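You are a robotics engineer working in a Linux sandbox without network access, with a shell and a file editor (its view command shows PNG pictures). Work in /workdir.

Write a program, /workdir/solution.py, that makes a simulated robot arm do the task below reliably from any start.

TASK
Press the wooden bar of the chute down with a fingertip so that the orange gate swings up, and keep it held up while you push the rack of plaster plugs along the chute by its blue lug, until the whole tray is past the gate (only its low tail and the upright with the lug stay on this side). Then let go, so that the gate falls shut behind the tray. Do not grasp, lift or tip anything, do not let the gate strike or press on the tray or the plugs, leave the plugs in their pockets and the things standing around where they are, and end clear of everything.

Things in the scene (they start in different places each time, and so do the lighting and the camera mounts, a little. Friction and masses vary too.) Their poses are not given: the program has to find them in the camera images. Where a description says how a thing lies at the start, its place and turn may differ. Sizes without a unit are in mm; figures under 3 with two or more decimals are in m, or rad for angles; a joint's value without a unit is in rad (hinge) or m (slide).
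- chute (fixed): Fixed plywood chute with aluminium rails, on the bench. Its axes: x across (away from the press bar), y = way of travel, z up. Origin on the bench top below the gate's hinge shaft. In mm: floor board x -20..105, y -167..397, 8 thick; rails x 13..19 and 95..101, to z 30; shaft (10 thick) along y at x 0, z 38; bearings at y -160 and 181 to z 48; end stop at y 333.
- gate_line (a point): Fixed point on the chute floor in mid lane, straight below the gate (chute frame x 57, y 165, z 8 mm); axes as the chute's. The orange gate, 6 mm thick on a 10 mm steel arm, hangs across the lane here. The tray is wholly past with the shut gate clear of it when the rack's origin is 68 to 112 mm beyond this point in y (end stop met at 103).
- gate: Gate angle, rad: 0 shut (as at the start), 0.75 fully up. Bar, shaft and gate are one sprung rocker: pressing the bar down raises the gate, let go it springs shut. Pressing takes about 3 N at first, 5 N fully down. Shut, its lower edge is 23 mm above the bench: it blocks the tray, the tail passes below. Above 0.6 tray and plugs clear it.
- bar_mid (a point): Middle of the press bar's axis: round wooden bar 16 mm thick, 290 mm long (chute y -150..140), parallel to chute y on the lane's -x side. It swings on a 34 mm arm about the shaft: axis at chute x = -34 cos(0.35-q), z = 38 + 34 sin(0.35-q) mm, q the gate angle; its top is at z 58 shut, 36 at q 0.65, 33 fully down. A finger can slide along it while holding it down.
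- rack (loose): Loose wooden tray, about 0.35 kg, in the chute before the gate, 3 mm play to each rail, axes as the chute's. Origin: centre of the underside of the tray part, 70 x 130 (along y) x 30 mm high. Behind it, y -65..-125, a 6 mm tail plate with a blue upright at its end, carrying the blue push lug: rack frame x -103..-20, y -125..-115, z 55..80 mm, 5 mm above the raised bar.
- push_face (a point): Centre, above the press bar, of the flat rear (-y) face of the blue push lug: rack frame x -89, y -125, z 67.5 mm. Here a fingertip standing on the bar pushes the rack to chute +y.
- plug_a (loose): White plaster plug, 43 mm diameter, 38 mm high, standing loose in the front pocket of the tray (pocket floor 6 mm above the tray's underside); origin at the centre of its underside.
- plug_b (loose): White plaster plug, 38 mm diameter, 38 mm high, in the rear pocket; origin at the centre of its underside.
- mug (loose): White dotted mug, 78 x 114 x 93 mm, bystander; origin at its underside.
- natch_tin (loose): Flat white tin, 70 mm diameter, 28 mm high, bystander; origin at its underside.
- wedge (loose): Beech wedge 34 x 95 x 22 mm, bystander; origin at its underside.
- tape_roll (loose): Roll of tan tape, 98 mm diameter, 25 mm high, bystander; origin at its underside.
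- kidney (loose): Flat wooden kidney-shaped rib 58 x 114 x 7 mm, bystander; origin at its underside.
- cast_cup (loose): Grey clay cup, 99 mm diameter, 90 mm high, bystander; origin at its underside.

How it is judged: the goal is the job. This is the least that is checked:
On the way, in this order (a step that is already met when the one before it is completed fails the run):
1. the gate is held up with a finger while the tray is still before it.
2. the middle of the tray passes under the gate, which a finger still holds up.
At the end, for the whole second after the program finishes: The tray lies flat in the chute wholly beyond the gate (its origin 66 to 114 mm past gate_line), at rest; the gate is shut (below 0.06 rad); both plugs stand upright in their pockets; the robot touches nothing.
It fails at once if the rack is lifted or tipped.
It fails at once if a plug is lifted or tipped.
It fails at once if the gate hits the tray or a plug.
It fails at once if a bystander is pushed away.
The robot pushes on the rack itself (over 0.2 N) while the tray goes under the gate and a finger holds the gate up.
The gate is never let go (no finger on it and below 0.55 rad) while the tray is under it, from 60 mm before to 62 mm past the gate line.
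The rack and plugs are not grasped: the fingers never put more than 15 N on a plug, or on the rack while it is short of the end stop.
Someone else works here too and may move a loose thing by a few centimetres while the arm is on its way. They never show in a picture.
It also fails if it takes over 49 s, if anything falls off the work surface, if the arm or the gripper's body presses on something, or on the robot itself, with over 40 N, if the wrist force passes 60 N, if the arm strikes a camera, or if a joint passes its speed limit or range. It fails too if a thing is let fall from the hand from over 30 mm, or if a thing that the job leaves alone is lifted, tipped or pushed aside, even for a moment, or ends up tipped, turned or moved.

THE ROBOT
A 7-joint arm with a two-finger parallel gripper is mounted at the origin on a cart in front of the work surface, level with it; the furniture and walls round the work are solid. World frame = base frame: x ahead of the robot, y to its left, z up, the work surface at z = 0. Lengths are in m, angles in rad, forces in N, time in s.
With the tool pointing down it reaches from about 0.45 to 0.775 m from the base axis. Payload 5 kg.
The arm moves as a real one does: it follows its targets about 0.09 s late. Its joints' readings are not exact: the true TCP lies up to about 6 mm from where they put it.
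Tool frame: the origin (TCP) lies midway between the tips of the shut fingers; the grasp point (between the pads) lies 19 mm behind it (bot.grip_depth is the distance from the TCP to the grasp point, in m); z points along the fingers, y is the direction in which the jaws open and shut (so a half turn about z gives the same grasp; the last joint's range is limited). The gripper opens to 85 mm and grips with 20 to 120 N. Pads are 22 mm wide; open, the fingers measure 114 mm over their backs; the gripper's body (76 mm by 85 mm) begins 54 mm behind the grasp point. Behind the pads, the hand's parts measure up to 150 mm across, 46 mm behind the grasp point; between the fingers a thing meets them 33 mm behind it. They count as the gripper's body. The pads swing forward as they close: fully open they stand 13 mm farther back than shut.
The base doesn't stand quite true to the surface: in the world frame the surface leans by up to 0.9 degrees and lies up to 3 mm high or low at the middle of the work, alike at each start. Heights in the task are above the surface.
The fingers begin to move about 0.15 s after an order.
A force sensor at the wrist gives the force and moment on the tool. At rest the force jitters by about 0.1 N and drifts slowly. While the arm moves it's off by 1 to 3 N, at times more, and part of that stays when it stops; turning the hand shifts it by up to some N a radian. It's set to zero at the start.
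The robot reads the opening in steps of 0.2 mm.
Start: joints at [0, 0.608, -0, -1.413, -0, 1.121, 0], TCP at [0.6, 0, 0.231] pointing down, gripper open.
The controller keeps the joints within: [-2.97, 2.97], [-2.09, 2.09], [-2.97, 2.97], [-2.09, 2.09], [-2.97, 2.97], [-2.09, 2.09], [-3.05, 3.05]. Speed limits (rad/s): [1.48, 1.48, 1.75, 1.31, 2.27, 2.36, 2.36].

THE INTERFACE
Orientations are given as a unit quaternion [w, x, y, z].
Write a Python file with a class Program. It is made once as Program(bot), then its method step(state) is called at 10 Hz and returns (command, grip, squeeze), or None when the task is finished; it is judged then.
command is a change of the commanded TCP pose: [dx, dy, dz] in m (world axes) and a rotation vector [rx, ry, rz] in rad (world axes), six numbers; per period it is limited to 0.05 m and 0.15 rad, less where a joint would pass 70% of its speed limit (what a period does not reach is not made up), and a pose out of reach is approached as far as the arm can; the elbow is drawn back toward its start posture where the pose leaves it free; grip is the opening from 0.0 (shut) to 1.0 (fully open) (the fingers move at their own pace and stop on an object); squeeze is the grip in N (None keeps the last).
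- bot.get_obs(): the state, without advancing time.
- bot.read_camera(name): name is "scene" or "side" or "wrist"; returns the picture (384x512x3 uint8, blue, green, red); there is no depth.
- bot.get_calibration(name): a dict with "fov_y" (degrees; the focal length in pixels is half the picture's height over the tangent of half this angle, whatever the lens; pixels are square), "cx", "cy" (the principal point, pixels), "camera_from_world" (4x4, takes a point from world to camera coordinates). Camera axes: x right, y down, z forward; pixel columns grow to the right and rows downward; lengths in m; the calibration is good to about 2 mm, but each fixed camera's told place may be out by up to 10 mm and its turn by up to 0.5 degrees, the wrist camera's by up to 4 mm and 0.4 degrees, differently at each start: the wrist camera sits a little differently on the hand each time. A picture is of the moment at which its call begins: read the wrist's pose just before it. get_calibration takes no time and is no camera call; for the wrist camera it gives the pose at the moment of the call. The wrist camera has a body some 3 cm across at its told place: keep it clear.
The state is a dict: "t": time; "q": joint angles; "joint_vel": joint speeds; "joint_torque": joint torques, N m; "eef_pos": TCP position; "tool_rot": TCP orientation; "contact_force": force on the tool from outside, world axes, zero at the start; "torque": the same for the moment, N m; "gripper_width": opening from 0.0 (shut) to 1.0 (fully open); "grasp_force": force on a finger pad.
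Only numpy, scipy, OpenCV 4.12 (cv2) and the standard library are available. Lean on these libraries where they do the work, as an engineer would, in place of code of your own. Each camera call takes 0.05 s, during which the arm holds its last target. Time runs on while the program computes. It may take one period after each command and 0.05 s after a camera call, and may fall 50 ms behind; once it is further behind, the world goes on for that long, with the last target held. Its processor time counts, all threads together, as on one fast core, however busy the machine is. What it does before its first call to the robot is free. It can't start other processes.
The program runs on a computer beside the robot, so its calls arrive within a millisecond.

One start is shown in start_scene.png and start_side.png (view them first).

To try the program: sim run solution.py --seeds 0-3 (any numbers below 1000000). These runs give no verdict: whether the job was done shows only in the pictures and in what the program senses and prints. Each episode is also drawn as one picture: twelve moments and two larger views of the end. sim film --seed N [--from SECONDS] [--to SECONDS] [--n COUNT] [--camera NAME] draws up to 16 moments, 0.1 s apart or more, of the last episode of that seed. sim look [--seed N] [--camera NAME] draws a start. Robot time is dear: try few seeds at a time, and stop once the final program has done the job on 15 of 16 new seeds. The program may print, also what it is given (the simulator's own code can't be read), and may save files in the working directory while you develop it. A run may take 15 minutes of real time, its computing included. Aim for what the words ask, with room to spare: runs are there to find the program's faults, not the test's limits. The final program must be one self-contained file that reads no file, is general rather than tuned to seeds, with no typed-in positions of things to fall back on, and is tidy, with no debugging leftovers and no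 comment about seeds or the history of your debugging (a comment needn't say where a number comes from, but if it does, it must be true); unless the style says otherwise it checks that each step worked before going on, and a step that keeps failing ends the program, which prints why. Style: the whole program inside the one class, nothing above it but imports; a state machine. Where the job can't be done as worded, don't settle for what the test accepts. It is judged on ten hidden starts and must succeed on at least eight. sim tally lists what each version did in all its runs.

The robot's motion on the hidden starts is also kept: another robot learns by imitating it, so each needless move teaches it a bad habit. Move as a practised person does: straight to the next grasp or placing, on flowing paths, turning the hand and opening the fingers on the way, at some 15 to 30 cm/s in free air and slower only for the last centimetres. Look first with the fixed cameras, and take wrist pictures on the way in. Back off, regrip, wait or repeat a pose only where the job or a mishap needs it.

View /workdir/start_scene.png

View /workdir/start_side.png

```bash
cd /workdir; ls -la; sim --help; sim run --help; sim look --help; sim film --help; python3 -c "import cv2,scipy,sys;print(cv2.__version__,scipy.__version__,sys.version)"; nproc
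```

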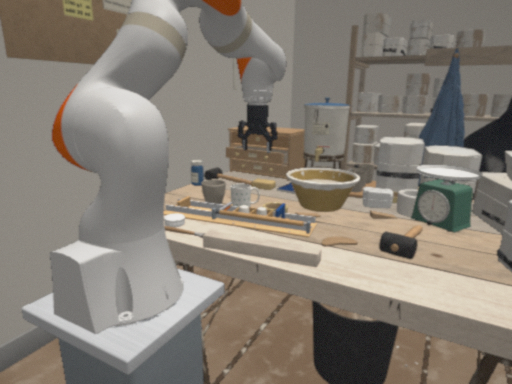

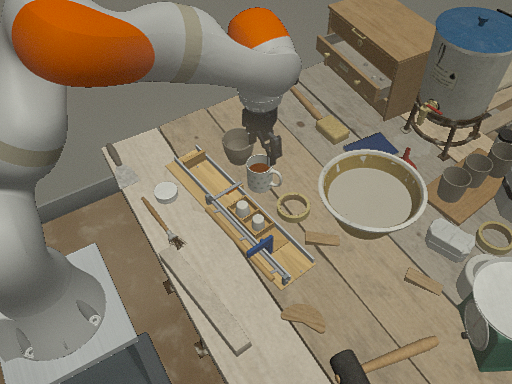

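```text
total 644
drwxr-xr-x  3 agent agent   4096 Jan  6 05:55 .
drwxr-xr-x 23 root  root    4096 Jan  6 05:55 ..
drwxr-xr-x  2 agent agent   4096 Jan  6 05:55 pics
-rw-r--r--  1 agent agent 290596 Jan  1  1970 start_scene.png
-rw-r--r--  1 agent agent 354499 Jan  1  1970 start_side.png
usage: sim [-h] {run,look,film,tally} ...

positional arguments:
  {run,look,film,tally}

options:
  -h, --help            show this help message and exit
usage: sim run [-h] [--seeds SEEDS] [--film] program

positional arguments:
  program

options:
  -h, --help     show this help message and exit
  --seeds SEEDS
  --film
usage: sim look [-h] [--seed SEED] [--camera CAMERA]

options:
  -h, --help       show this help message and exit
  --seed SEED
  --camera CAMERA
usage: sim film [-h] [--seed SEED] [--from START] [--to STOP] [--n N]
                [--camera CAMERA]

options:
  -h, --help       show this help message and exit
  --seed SEED
  --from START
  --to STOP
  --n N
  --camera CAMERA
4.12.0 1.16.1 3.13.15 (main, Aug  5 2026, 12:25:43) [GCC 15.3.0]
4
```

```bash
cd /workdir; mkdir -p dev data; cat > dev/grab.py <<'E'
import numpy as np, cv2, pickle, time, os
class Program:
    def __init__(s, bot):
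        s.bot=bot
    def step(s, st):
        d={'st':st}
        for n in ('scene','side','wrist'):
            d[n]=(s.bot.get_calibration(n), s.bot.read_camera(n))
        k=len(os.listdir('/workdir/data'))
        pickle.dump(d,open('/workdir/data/start%02d.pkl'%k,'wb'))
        print(k, st, {n:d[n][0] for n in ('scene','side','wrist')}, s.bot.grip_depth)
        return None
E
time sim run dev/grab.py --seeds 0-1; ls -la data pics; sim look --seed 2 --camera wrist; sim tally
```

```text
seed 0: ran (1.45 s)
  peaks (forces smoothed over 0.04 s; joint_speed as a share of its limit): {'wrist_N': 0.02, 'joint_speed': 0.0}
  printed:
    0 {'t': 0.0, 'q': array([-1.48307330e-06,  6.07799314e-01,  2.90160737e-06, -1.41319915e+00,
            6.28471906e-08,  1.12059609e+00,  2.72451172e-06]), 'joint_vel': array([-0.00327838, -0.00122876, -0.00265915,  0.000132  ,  0.00159295,
            0.00513498,  0.00050907]), 'joint_torque': array([ 2.61346224e-01, -5.81219528e+01, -3.68449866e-01,  2.40071911e+01,
           -6.35121360e-01, -2.71821846e-02,  6.39585791e-03]), 'eef_pos': array([5.99989256e-01, 7.69476926e-07, 2.31321813e-01]), 'tool_rot': array([-8.56790084e-07,  1.00000000e+00, -9.26491080e-07, -9.50127775e-07]), 'contact_force': array([0., 0., 0.]), 'torque': array([-0.00446669, -0.00288922, -0.00671861]), 'grasp_force': 0.0, 'gripper_width': 1.0009953161592504} {'scene': {'fov_y': 57.1708097227788, 'cx': 257.17511337766047, 'cy': 192.6414105744032, 'camera_from_world': array([[ 0.49185978, -0.86994534, -0.03562393, -0.28170451],
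           [-0.2823116 , -0.12064459, -0.95170639,  0.23424491],
           [ 0.8236347 ,  0.47816314, -0.30493588,  0.8124128 ],
           [ 0.        ,  0.        ,  0.        ,  1.        ]])}, 'side': {'fov_y': 44.763027802531155, 'cx': 258.29041713072195, 'cy': 189.39672854509666, 'camera_from_world': array([[ 0.8518909 , -0.52302922, -0.02687617, -0.49145276],
           [-0.42173249, -0.6546663 , -0.62733862,  0.30083591],
           [ 0.31052151,  0.54575861, -0.77828268,  1.17296872],
           [ 0.        ,  0.        ,  0.        ,  1.        ]])}, 'wrist': {'fov_y': 69.46251653846619, 'cx': 252.6439600470111, 'cy': 189.25724265397713, 'camera_from_world': array([[-9.28676549e-04, -9.99999402e-01,  5.77294843e-04,
             6.37825251e-03],
           [-9.52396182e-01,  1.06046347e-03,  3.04861259e-01,
             5.32464370e-01],
           [-3.04861689e-01, -2.66695903e-04, -9.52396598e-01,
             5.64938506e-01],
           [ 0.00000000e+00,  0.00000000e+00,  0.00000000e+00,
             1.00000000e+00]])}} 0.0187
seed 1: ran (1.45 s)
  peaks (forces smoothed over 0.04 s; joint_speed as a share of its limit): {'wrist_N': 0.02, 'joint_speed': 0.0}
  printed:
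    1 {'t': 0.0, 'q': array([ 2.99473473e-07,  6.07800947e-01,  4.15687509e-07, -1.41320092e+00,
            5.66394748e-07,  1.12060081e+00, -7.98822159e-07]), 'joint_vel': array([-2.79725219e-03, -6.86323960e-06,  3.61812279e-03,  2.97834451e-03,
            2.00595858e-03,  2.63753785e-03,  1.45169581e-03]), 'joint_torque': array([ 2.62262483e-01, -5.81151349e+01, -3.65172280e-01,  2.40153070e+01,
           -6.29048111e-01, -2.45636549e-02,  6.28910881e-03]), 'eef_pos': array([5.99986794e-01, 5.67648448e-07, 2.31320194e-01]), 'tool_rot': array([-3.73671953e-07,  1.00000000e+00,  5.96536325e-07, -5.01156924e-06]), 'contact_force': array([0., 0., 0.]), 'torque': array([ 0.00662999, -0.01516911,  0.00448793]), 'grasp_force': 0.0, 'gripper_width': 1.0009953161592504} {'scene': {'fov_y': 57.1708097227788, 'cx': 257.17511337766047, 'cy': 192.6414105744032, 'camera_from_world': array([[ 0.50175449, -0.86498164, -0.00701392, -0.27936031],
           [-0.26611235, -0.14663981, -0.95272293,  0.23274437],
           [ 0.82305932,  0.4798995 , -0.30375948,  0.78811059],
           [ 0.        ,  0.        ,  0.        ,  1.        ]])}, 'side': {'fov_y': 44.763027802531155, 'cx': 258.29041713072195, 'cy': 189.39672854509666, 'camera_from_world': array([[ 0.86122137, -0.50801159, -0.01489897, -0.50840139],
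           [-0.4131851 , -0.68279226, -0.60255523,  0.27737215],
           [ 0.29593214,  0.52508947, -0.7979381 ,  1.19347982],
           [ 0.        ,  0.        ,  0.        ,  1.        ]])}, 'wrist': {'fov_y': 69.46251653846619, 'cx': 252.6439600470111, 'cy': 189.25724265397713, 'camera_from_world': array([[-9.28676549e-04, -9.99999402e-01,  5.77294843e-04,
             6.37087009e-03],
           [-9.52396182e-01,  1.06046347e-03,  3.04861259e-01,
             5.32463296e-01],
           [-3.04861689e-01, -2.66695903e-04, -9.52396598e-01,
             5.64939691e-01],
           [ 0.00000000e+00,  0.00000000e+00,  0.00000000e+00,
             1.00000000e+00]])}} 0.0187
2 run
data:
total 3472
drwxr-xr-x 2 agent agent    4096 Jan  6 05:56 .
drwxr-xr-x 5 agent agent    4096 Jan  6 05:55 ..
-rw-r--r-- 1 agent agent 1771059 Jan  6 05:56 start00.pkl
-rw-r--r-- 1 agent agent 1771059 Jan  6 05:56 start01.pkl

pics:
total 8
drwxr-xr-x 2 agent agent 4096 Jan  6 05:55 .
drwxr-xr-x 5 agent agent 4096 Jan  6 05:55 ..
picture: /workdir/pics/look_1.png
version 1, dev/grab.py: 2 runs, on seeds 0-1; peak wrist force 0 N, highest fall 0 mm, largest shift of a thing to be left alone 0 mm
The program as it stands hasn't run.

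real	0m19.458s
user	0m0.069s
sys	0m0.017s
```

```bash
cd /workdir; cat > dev/v.py <<'E'
import pickle,cv2,numpy as np
for k in (0,1):
    d=pickle.load(open('data/start%02d.pkl'%k,'rb'))
    cv2.imwrite('pics/w%d.png'%k,cv2.resize(d['wrist'][1],None,fx=2.5,fy=2.5,interpolation=cv2.INTER_CUBIC))
    cv2.imwrite('pics/s%d.png'%k,cv2.resize(d['side'][1][100:340,100:400],None,fx=4,fy=4,interpolation=cv2.INTER_CUBIC))
    cv2.imwrite('pics/c%d.png'%k,cv2.resize(d['scene'][1][140:280,130:380],None,fx=5,fy=5,interpolation=cv2.INTER_CUBIC))
    for n in ('scene','side','wrist'): print(n,np.linalg.inv(d[n][0]['camera_from_world'])[:3,3])
E
python3 dev/v.py
```

View /workdir/pics/w0.png

View /workdir/pics/s0.png

View /workdir/pics/c0.png

View /workdir/pics/w1.png

View /workdir/pics/s1.png

View /workdir/pics/look_1.png

```text
scene [-0.4644422  -0.605273    0.46063076]
side [ 0.1813044  -0.7002548   1.08841886]
wrist [0.67935106 0.00596426 0.37571407]
scene [-0.44655532 -0.58572583  0.45917754]
side [ 0.19926315 -0.69556993  1.11188041]
wrist [0.67935039 0.00595688 0.37571553]
```

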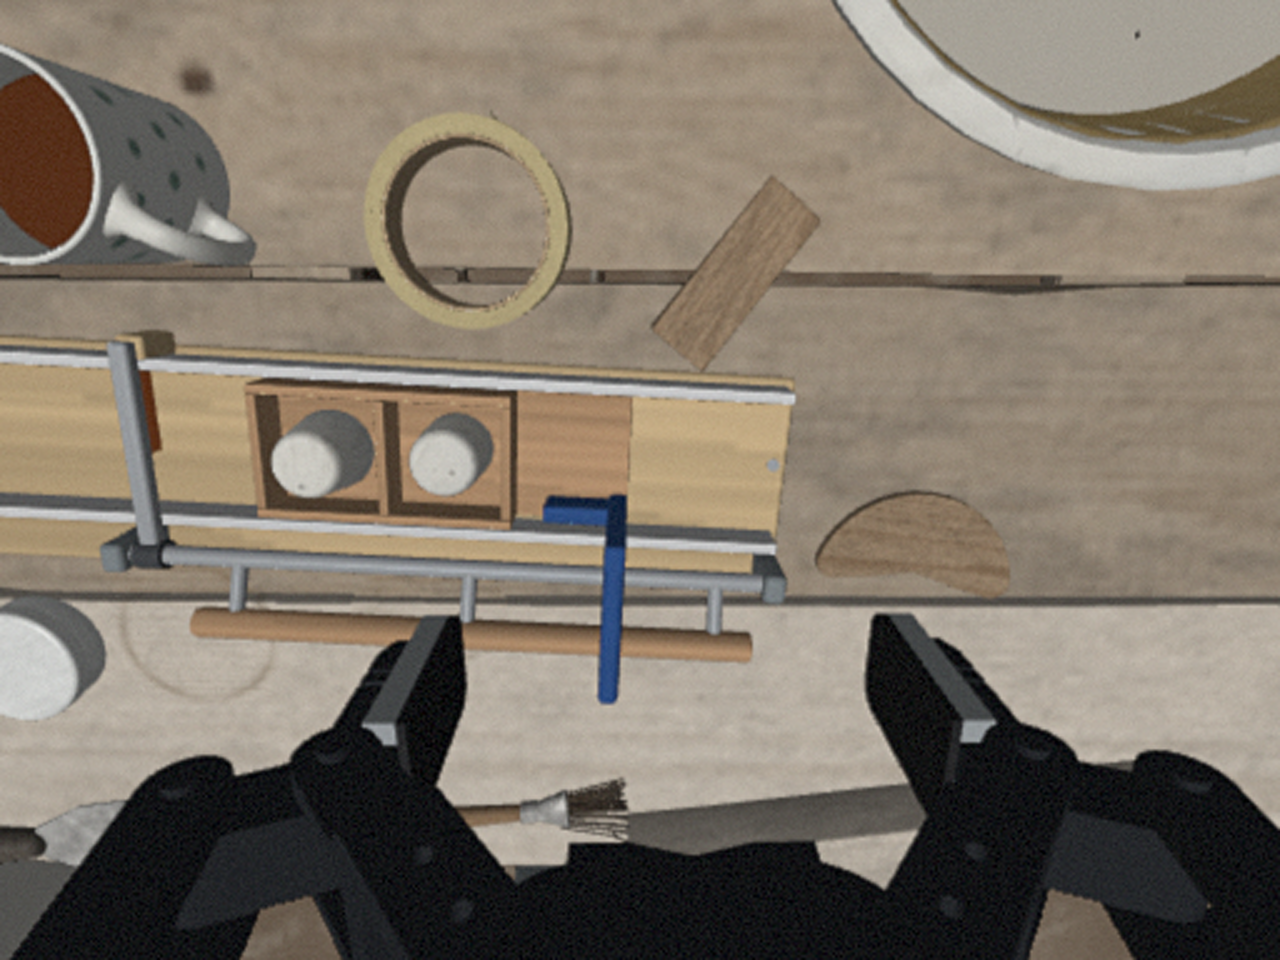

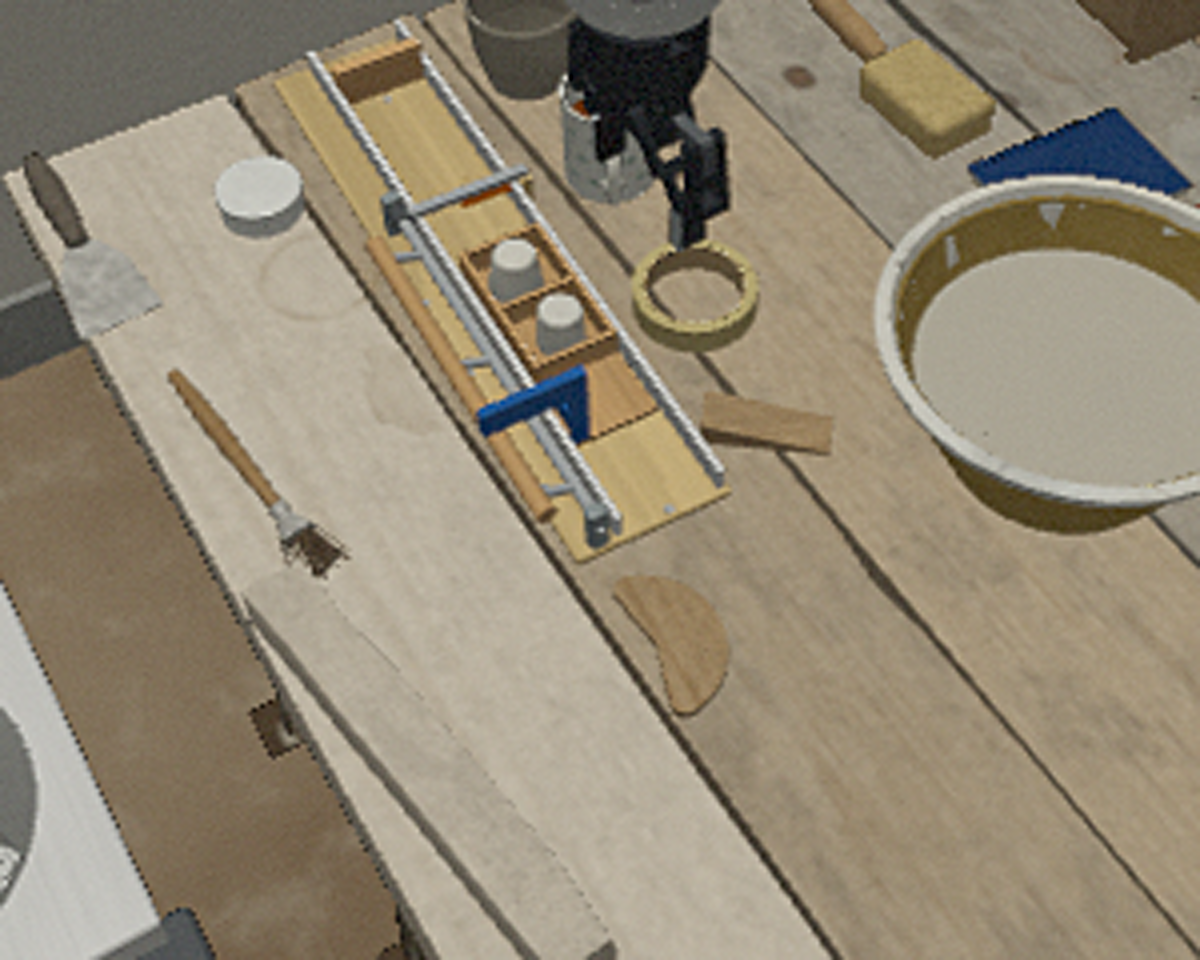

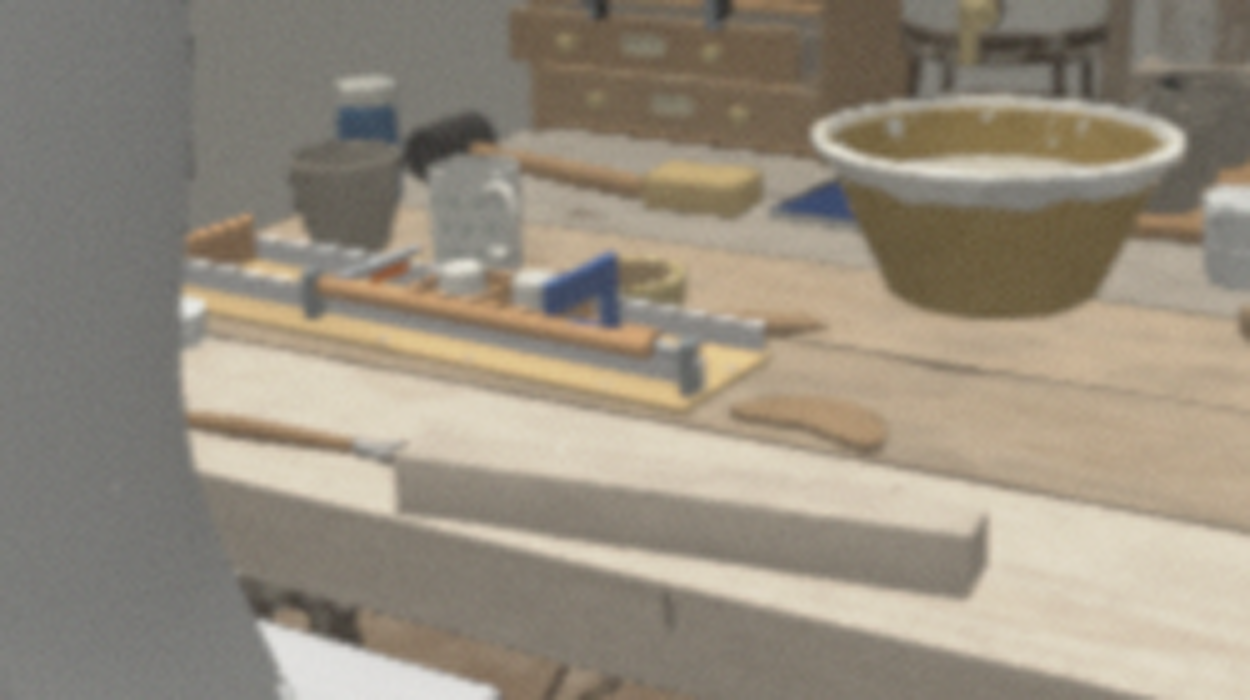

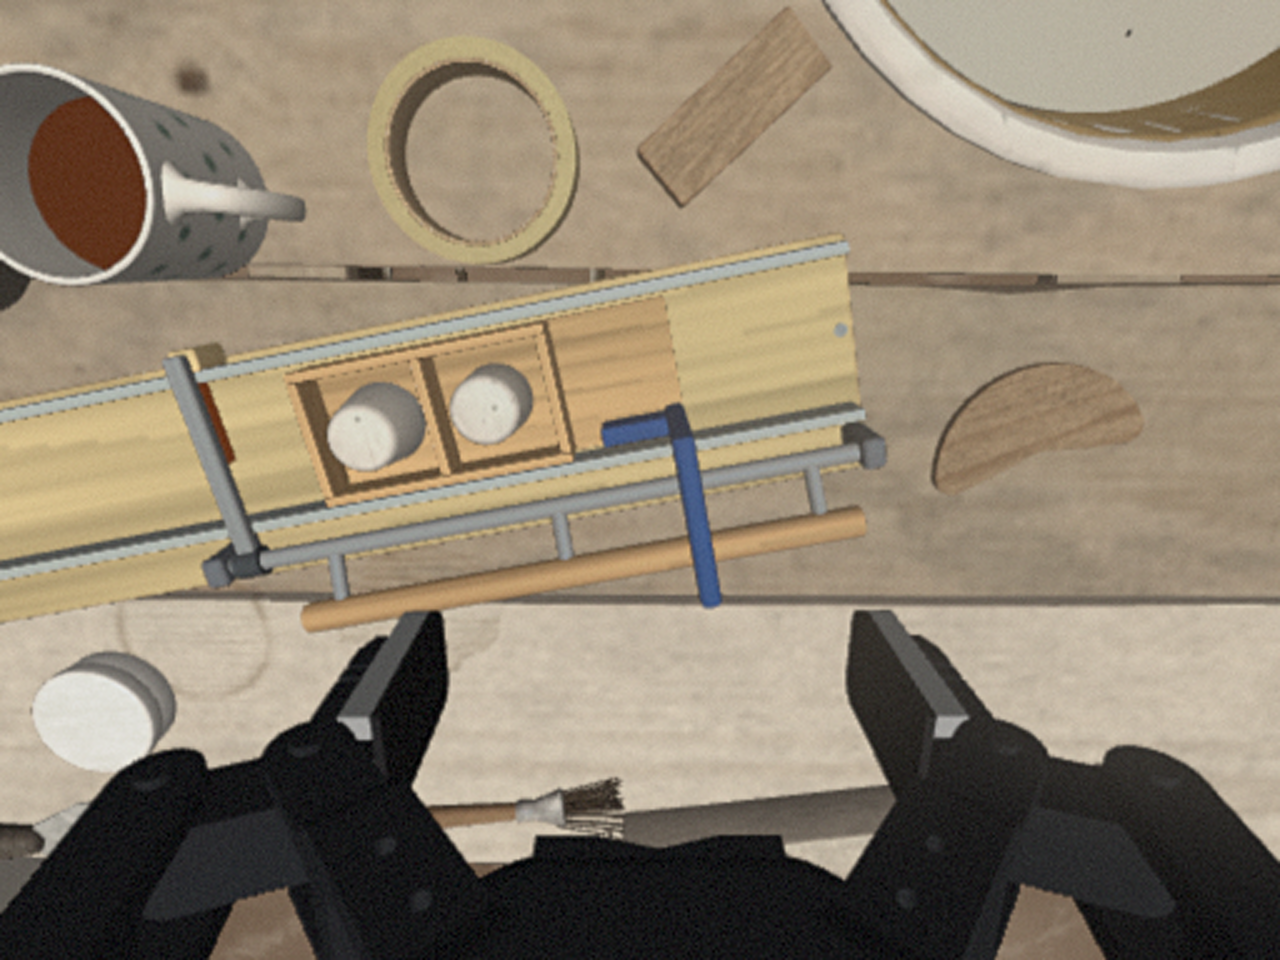

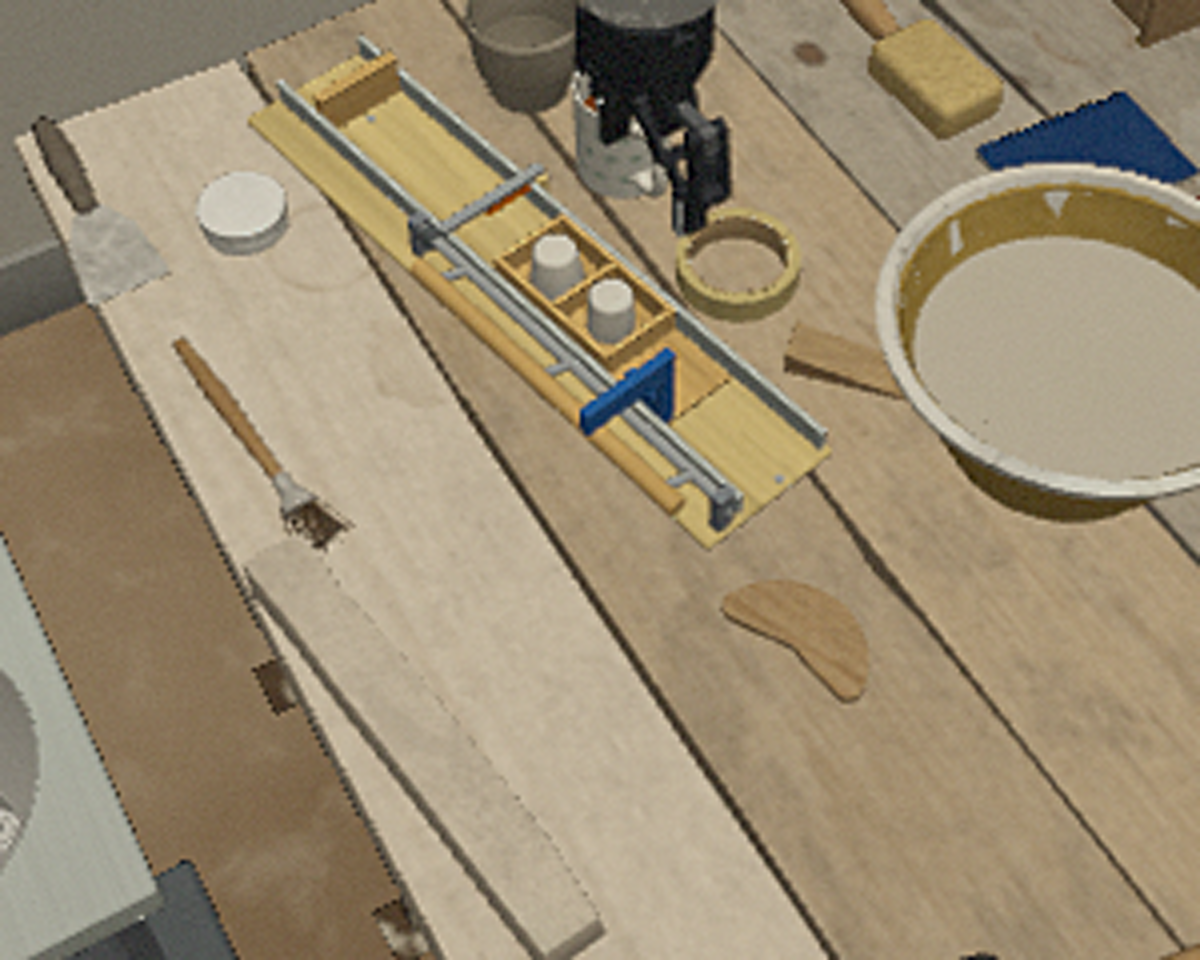

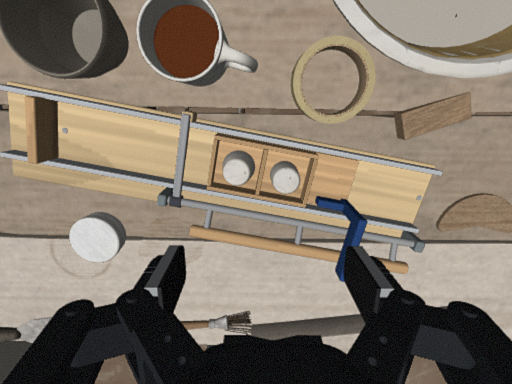

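```bash
cd /workdir; mkdir -p looks; time (for s in 2 3 4 5 6 7 8 9 10 11 12 13; do for c in wrist side; do p=$(sim look --seed $s --camera $c | awk '/picture/{print $2}'); cp $p looks/${c}_$s.png; done; done); python3 - <<'E'
import cv2,numpy as np
for c in ('wrist','side'):
    im=[cv2.imread(f'/workdir/looks/{c}_{s}.png') for s in range(2,14)]
    cv2.imwrite(f'/workdir/pics/all_{c}.png',np.vstack([np.hstack(im[i:i+3]) for i in range(0,12,3)]))
E
```

View /workdir/pics/all_wrist.png

View /workdir/pics/all_side.png

```text

real	1m47.953s
user	0m1.707s
sys	0m0.815s
```

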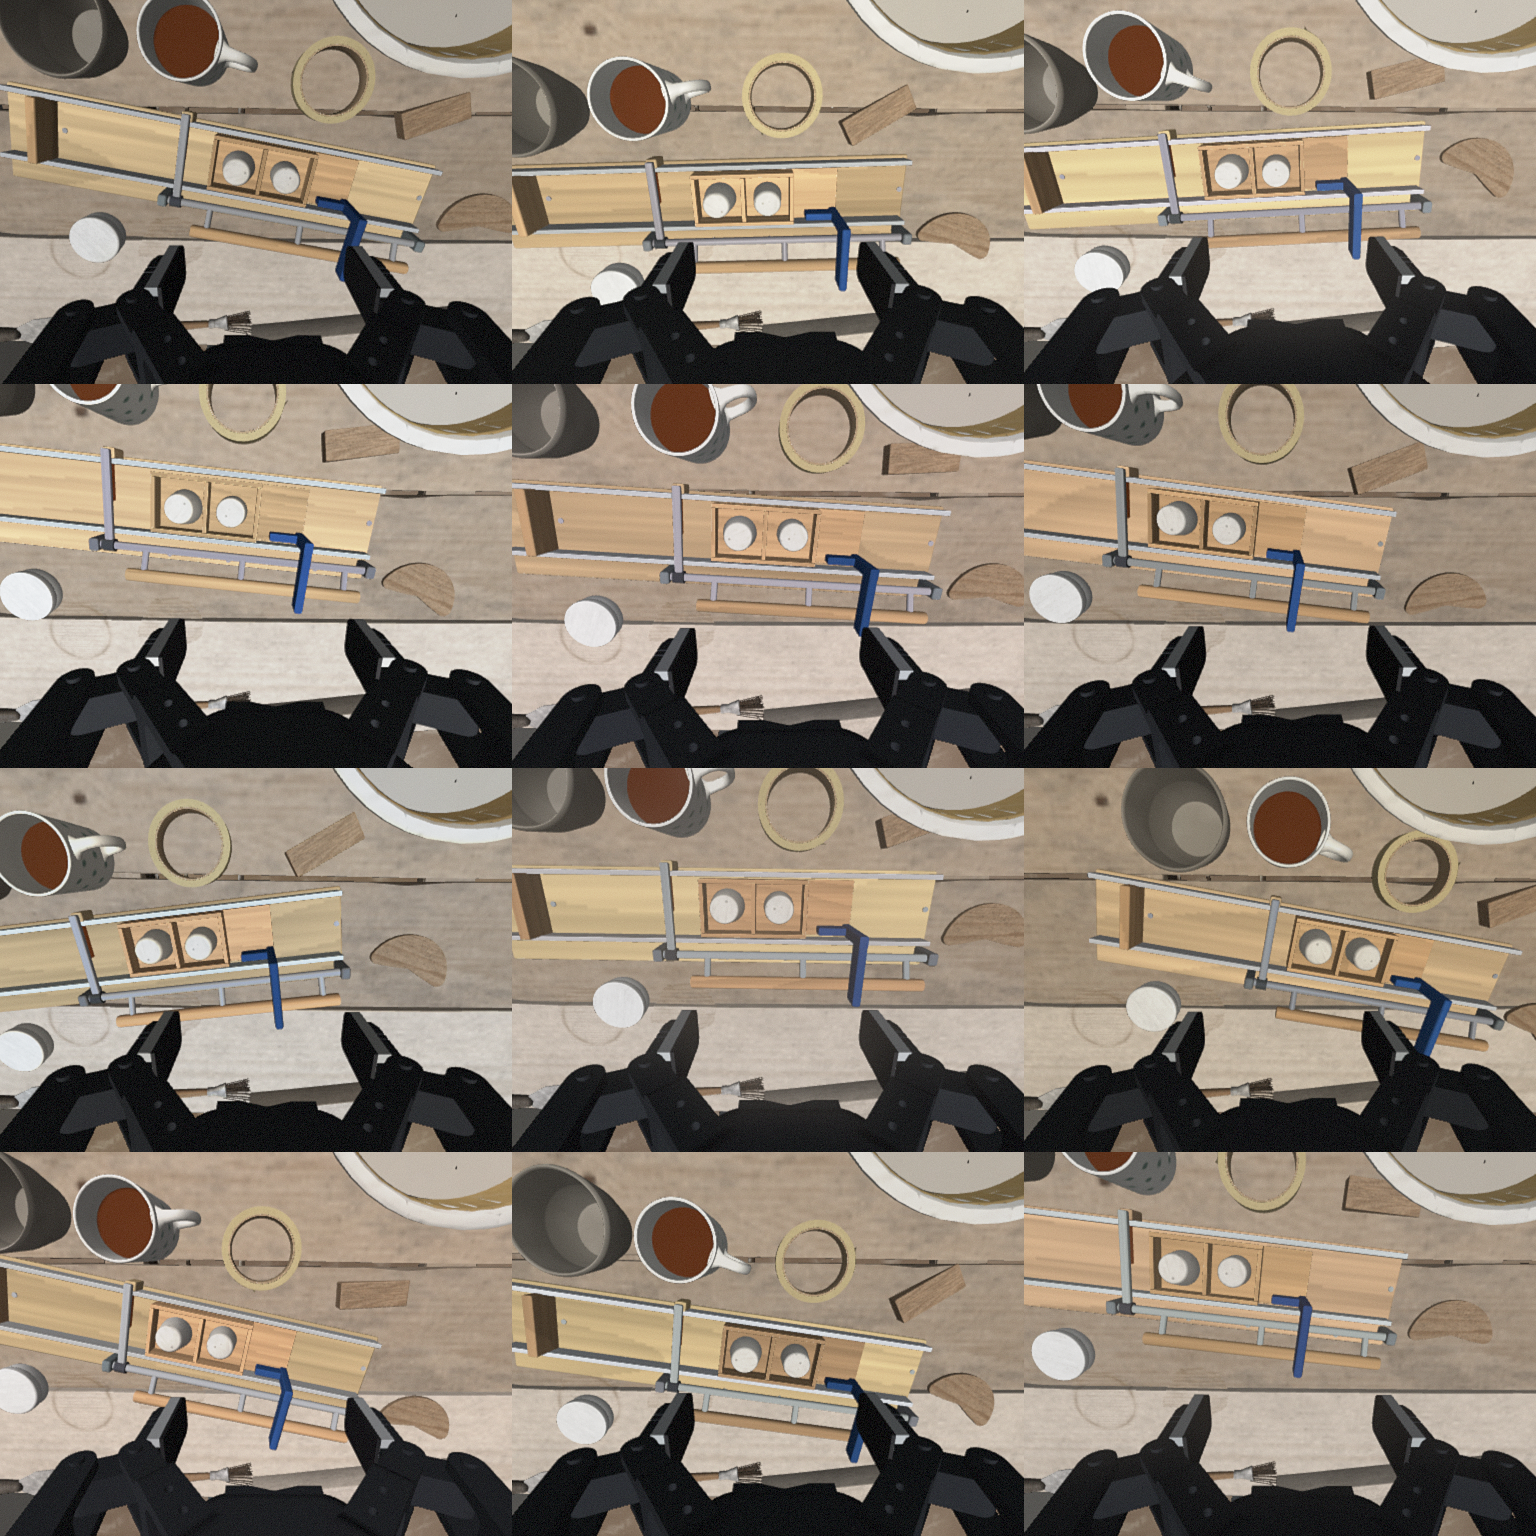

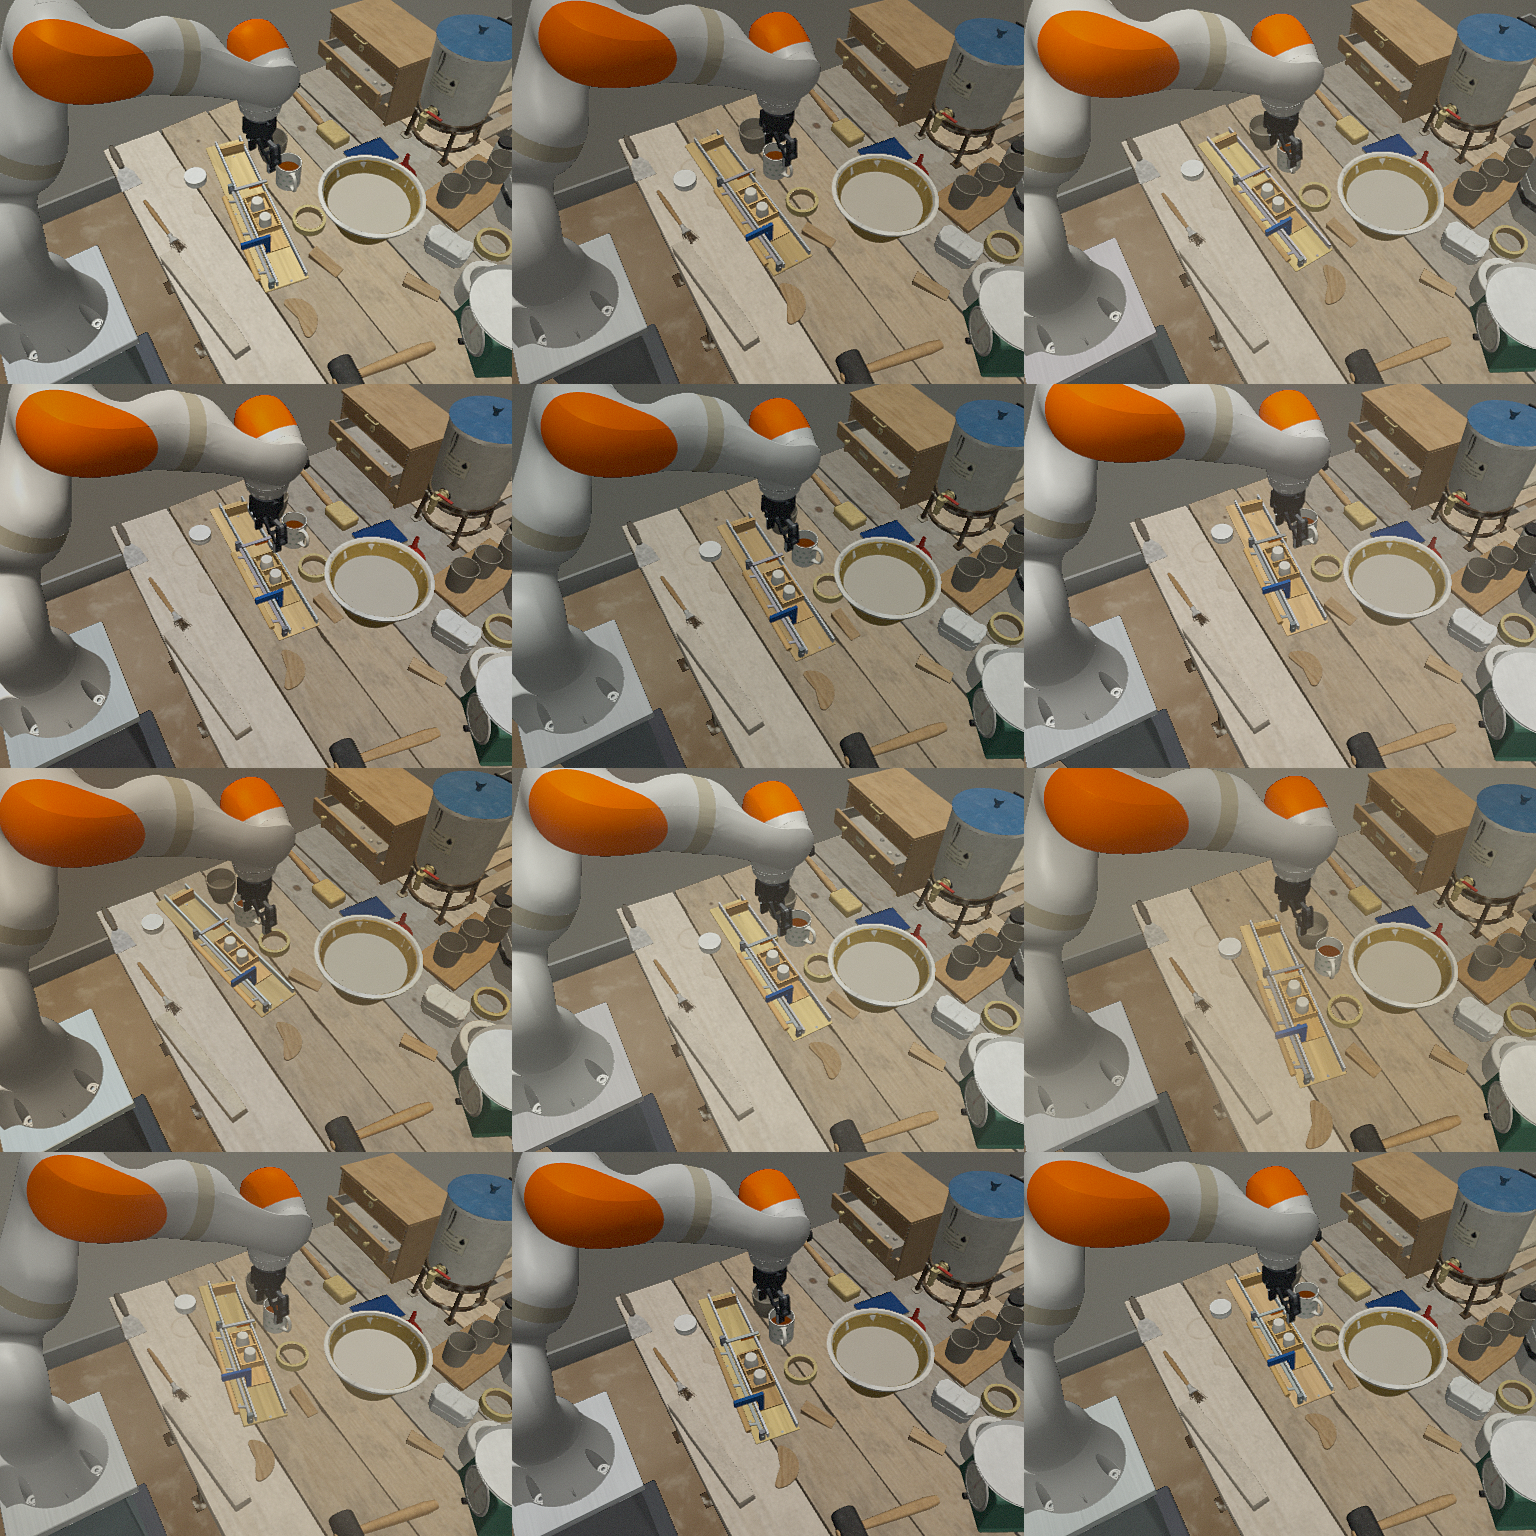

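```bash
cd /workdir; python3 - <<'E'
import cv2,numpy as np
def Y(im):
    f=cv2.GaussianBlur(im.astype(np.float32),(0,0),0.7)
    return (f[...,2]-f[...,0])/(f.sum(2)+40)
rows=[]
for c in ('wrist','side'):
    r=[]
    for s in (8,10,12):
        y=Y(cv2.imread(f'looks/{c}_{s}.png'))
        if c=='side': y=cv2.resize(y[120:312,140:396],None,fx=2,fy=2)
        print(c,s,y.min())
        r.append(np.clip((y+0.15)/0.45*255,0,255).astype(np.uint8))
    rows.append(np.hstack(r))
cv2.imwrite('pics/y.png',np.vstack(rows))
E
```

View /workdir/pics/y.png

```text
wrist 8 -0.32974723
wrist 10 -0.30184814
wrist 12 -0.30212715
side 8 -0.21466228
side 10 -0.18753634
side 12 -0.39341003
```

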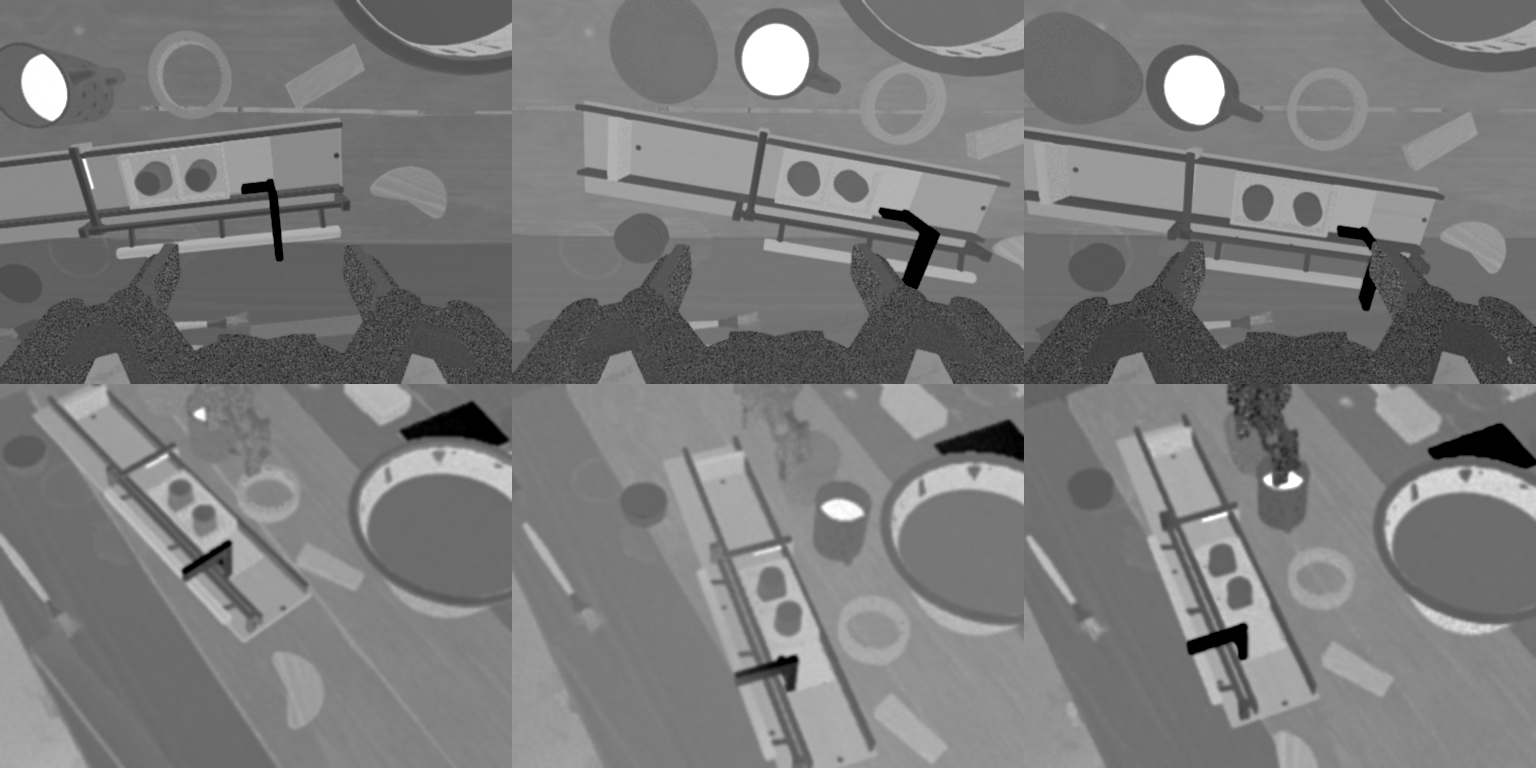

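```bash
cd /workdir; cat > dev/fit0.py <<'E'
import cv2,numpy as np,pickle,itertools
from scipy.spatial.transform import Rotation as Rot
from scipy.optimize import least_squares
def warm(im):
    f=im.astype(np.float32)
    return cv2.GaussianBlur((f[...,2]-f[...,0])/(f.sum(2)+40),(0,0),0.8)
BOX=[(-20,105,-167,397,0,8,1),(13,19,-167,397,8,30,-1),(95,101,-167,397,8,30,-1),(5,105,160,170,33,43,-1)]
RODS=[(0,38,5,-150,155,-1),(-31.9,49.66,8,-150,140,1)]
def samples(eye,boxes,rods,step=8):
    P=[];T=[];C=[];S=[];ID=[]
    for bi,b in enumerate(boxes):
        lim=np.array(b[:6],float).reshape(3,2);c=lim.mean(1)
        for a in range(3):
            u,v=(a+1)%3,(a+2)%3
            for i,j in itertools.product((0,1),(0,1)):
                fu=(eye[u]-lim[u,i])*(2*i-1)>0;fv=(eye[v]-lim[v,j])*(2*j-1)>0
                if fu==fv: continue
                n=int((lim[a,1]-lim[a,0])/step)
                for k in range(n):
                    p=np.zeros(3);p[a]=lim[a,0]+(k+.5)/n*(lim[a,1]-lim[a,0]);p[u]=lim[u,i];p[v]=lim[v,j]
                    P.append(p);T.append(np.eye(3)[a]);cc=c.copy();cc[a]=p[a];C.append(cc);S.append(b[6]);ID.append(bi*100+a*10+i*2+j)
    for ri,(x,z,r,y0,y1,s) in enumerate(rods):
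        d=np.array([eye[0]-x,eye[2]-z]);a=np.arctan2(d[1],d[0]);b=np.arccos(r/np.hypot(*d))
        for sg in (-1,1):
            for y in np.arange(y0+4,y1,step):
                P.append([x+r*np.cos(a+sg*b),y,z+r*np.sin(a+sg*b)]);T.append([0,1,0]);C.append([x,y,z]);S.append(s);ID.append(1000+ri*100+sg+1)
    return map(np.array,(P,T,C,S,ID))
def proj(P,x,cal,k1):
    R=Rot.from_euler('ZYX',x[3:6]).as_matrix();W=P@R.T/1000+x[:3]
    M=cal['camera_from_world'];c=W@M[:3,:3].T+M[:3,3];n=c[:,:2]/c[:,2:]
    f=192/np.tan(np.radians(cal['fov_y']/2))
    return n*(1+k1*(n**2).sum(1))[:,None]*f+[cal['cx'],cal['cy']]
def eye_of(x,cal):
    R=Rot.from_euler('ZYX',x[3:6]).as_matrix();return (np.linalg.inv(cal['camera_from_world'])[:3,3]-x[:3])@R*1000
def measure(Y,x,cal,k1,rad):
    P,T,C,S,ID=samples(eye_of(x,cal),BOX,RODS)
    u=proj(P,x,cal,k1);t=proj(P+T,x,cal,k1)-u;n=np.c_[t[:,1],-t[:,0]];n/=np.linalg.norm(n,axis=1)[:,None]
    n*=np.sign(((u-proj(C,x,cal,k1))*n).sum(1))[:,None]
    o=np.arange(-rad-1,rad+1.01,.5);g=(u[:,None]+o[:,None]*n[:,None]).astype(np.float32)
    v=cv2.remap(Y,g[...,0],g[...,1],cv2.INTER_LINEAR,borderMode=cv2.BORDER_REPLICATE)
    d=(v[:,:-2]-v[:,2:])*S[:,None];k=d[:,1:-1].argmax(1)+1;r=np.arange(len(k));a,b,c=d[r,k-1],d[r,k],d[r,k+1]
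    ok=(b>.015)&(b>a)&(b>c)&(u>3).all(1)&(u<[508,380]).all(1)
    off=o[k+1]+.25*(a-c)/(a-2*b+c-1e-9)
    return P[ok],n[ok],(u+off[:,None]*n)[ok],ID[ok]
if __name__=='__main__':
  for k,x0 in ((0,None),(1,None)):
    d=pickle.load(open('data/start%02d.pkl'%k,'rb'));cal,im=d['wrist'];Y=warm(im)
    pts={0:[(192,622),(752,647)],1:[(303,620),(865,520)]}[k]
    f=lambda v:(proj(np.array([[-32,140,50],[-32,-150,50.]]),np.r_[v[:2],0,v[2],0,0],cal,0)-np.array(pts)/2.5).ravel()
    v=least_squares(f,[.55,0,0]).x;x=np.r_[v[:2],0,v[2],0,0];k1=0
    for rad in (6,4,3,2,2):
        P,n,m,ID=measure(Y,x,cal,k1,rad)
        r=least_squares(lambda v:np.r_[((proj(P,v[:6],cal,v[6])-m)*n).sum(1),v[4:6]*20],np.r_[x,k1],loss='cauchy',f_scale=.5,x_scale=.01);x,k1=r.x[:6],r.x[6]
    print(x,k1,np.median(abs(r.fun)))
    for i in np.unique(ID): print('  ',i,(ID==i).sum(),np.round(np.median(r.fun[:-2][ID==i]),2),np.round(np.std(r.fun[:-2][ID==i]),2))
    big=cv2.resize(im,None,fx=3,fy=3,interpolation=cv2.INTER_CUBIC)
    P=next(samples(eye_of(x,cal),BOX,RODS,4))
    for p in proj(P,x,cal,k1): cv2.circle(big,tuple(np.round(p*3+1).astype(int)),1,(0,255,0),-1)
    cv2.imwrite('pics/f%d.png'%k,big[250:900,:1200])
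E
python3 dev/fit0.py
```

View /workdir/pics/f1.png

```text
[ 5.18948057e-01  9.17711607e-02  4.20291868e-03 -5.50139070e-02
  2.83908690e-02  3.06650663e-04] -0.004015010513123781 0.19141481139539868
   1 10 -0.02 0.23
   11 47 -0.02 0.14
   12 6 1.06 0.1
   22 1 0.48 0.0
   111 30 0.22 0.27
   112 46 0.32 0.14
   211 50 0.01 0.32
   212 47 0.07 0.29
   222 1 2.01 0.0
   300 1 0.53 0.0
   303 9 -0.05 0.2
   1000 37 0.24 0.14
   1002 34 0.03 0.18
   1100 31 0.51 0.32
   1102 32 0.28 0.35
[ 0.55455034  0.0446998   0.00363439  0.1898316   0.0162005  -0.0020077 ] -0.00406351738900019 0.250985081028692
   1 8 -0.06 0.66
   11 46 -0.09 0.15
   12 23 0.61 0.26
   111 35 0.77 0.28
   112 54 0.11 0.18
   211 54 0.1 0.15
   212 52 0.08 0.17
   222 1 0.82 0.0
   300 11 1.54 0.38
   303 9 1.14 0.27
   1000 37 0.36 0.14
   1002 33 0.21 0.13
   1100 35 0.56 0.28
   1102 34 0.17 0.3
```

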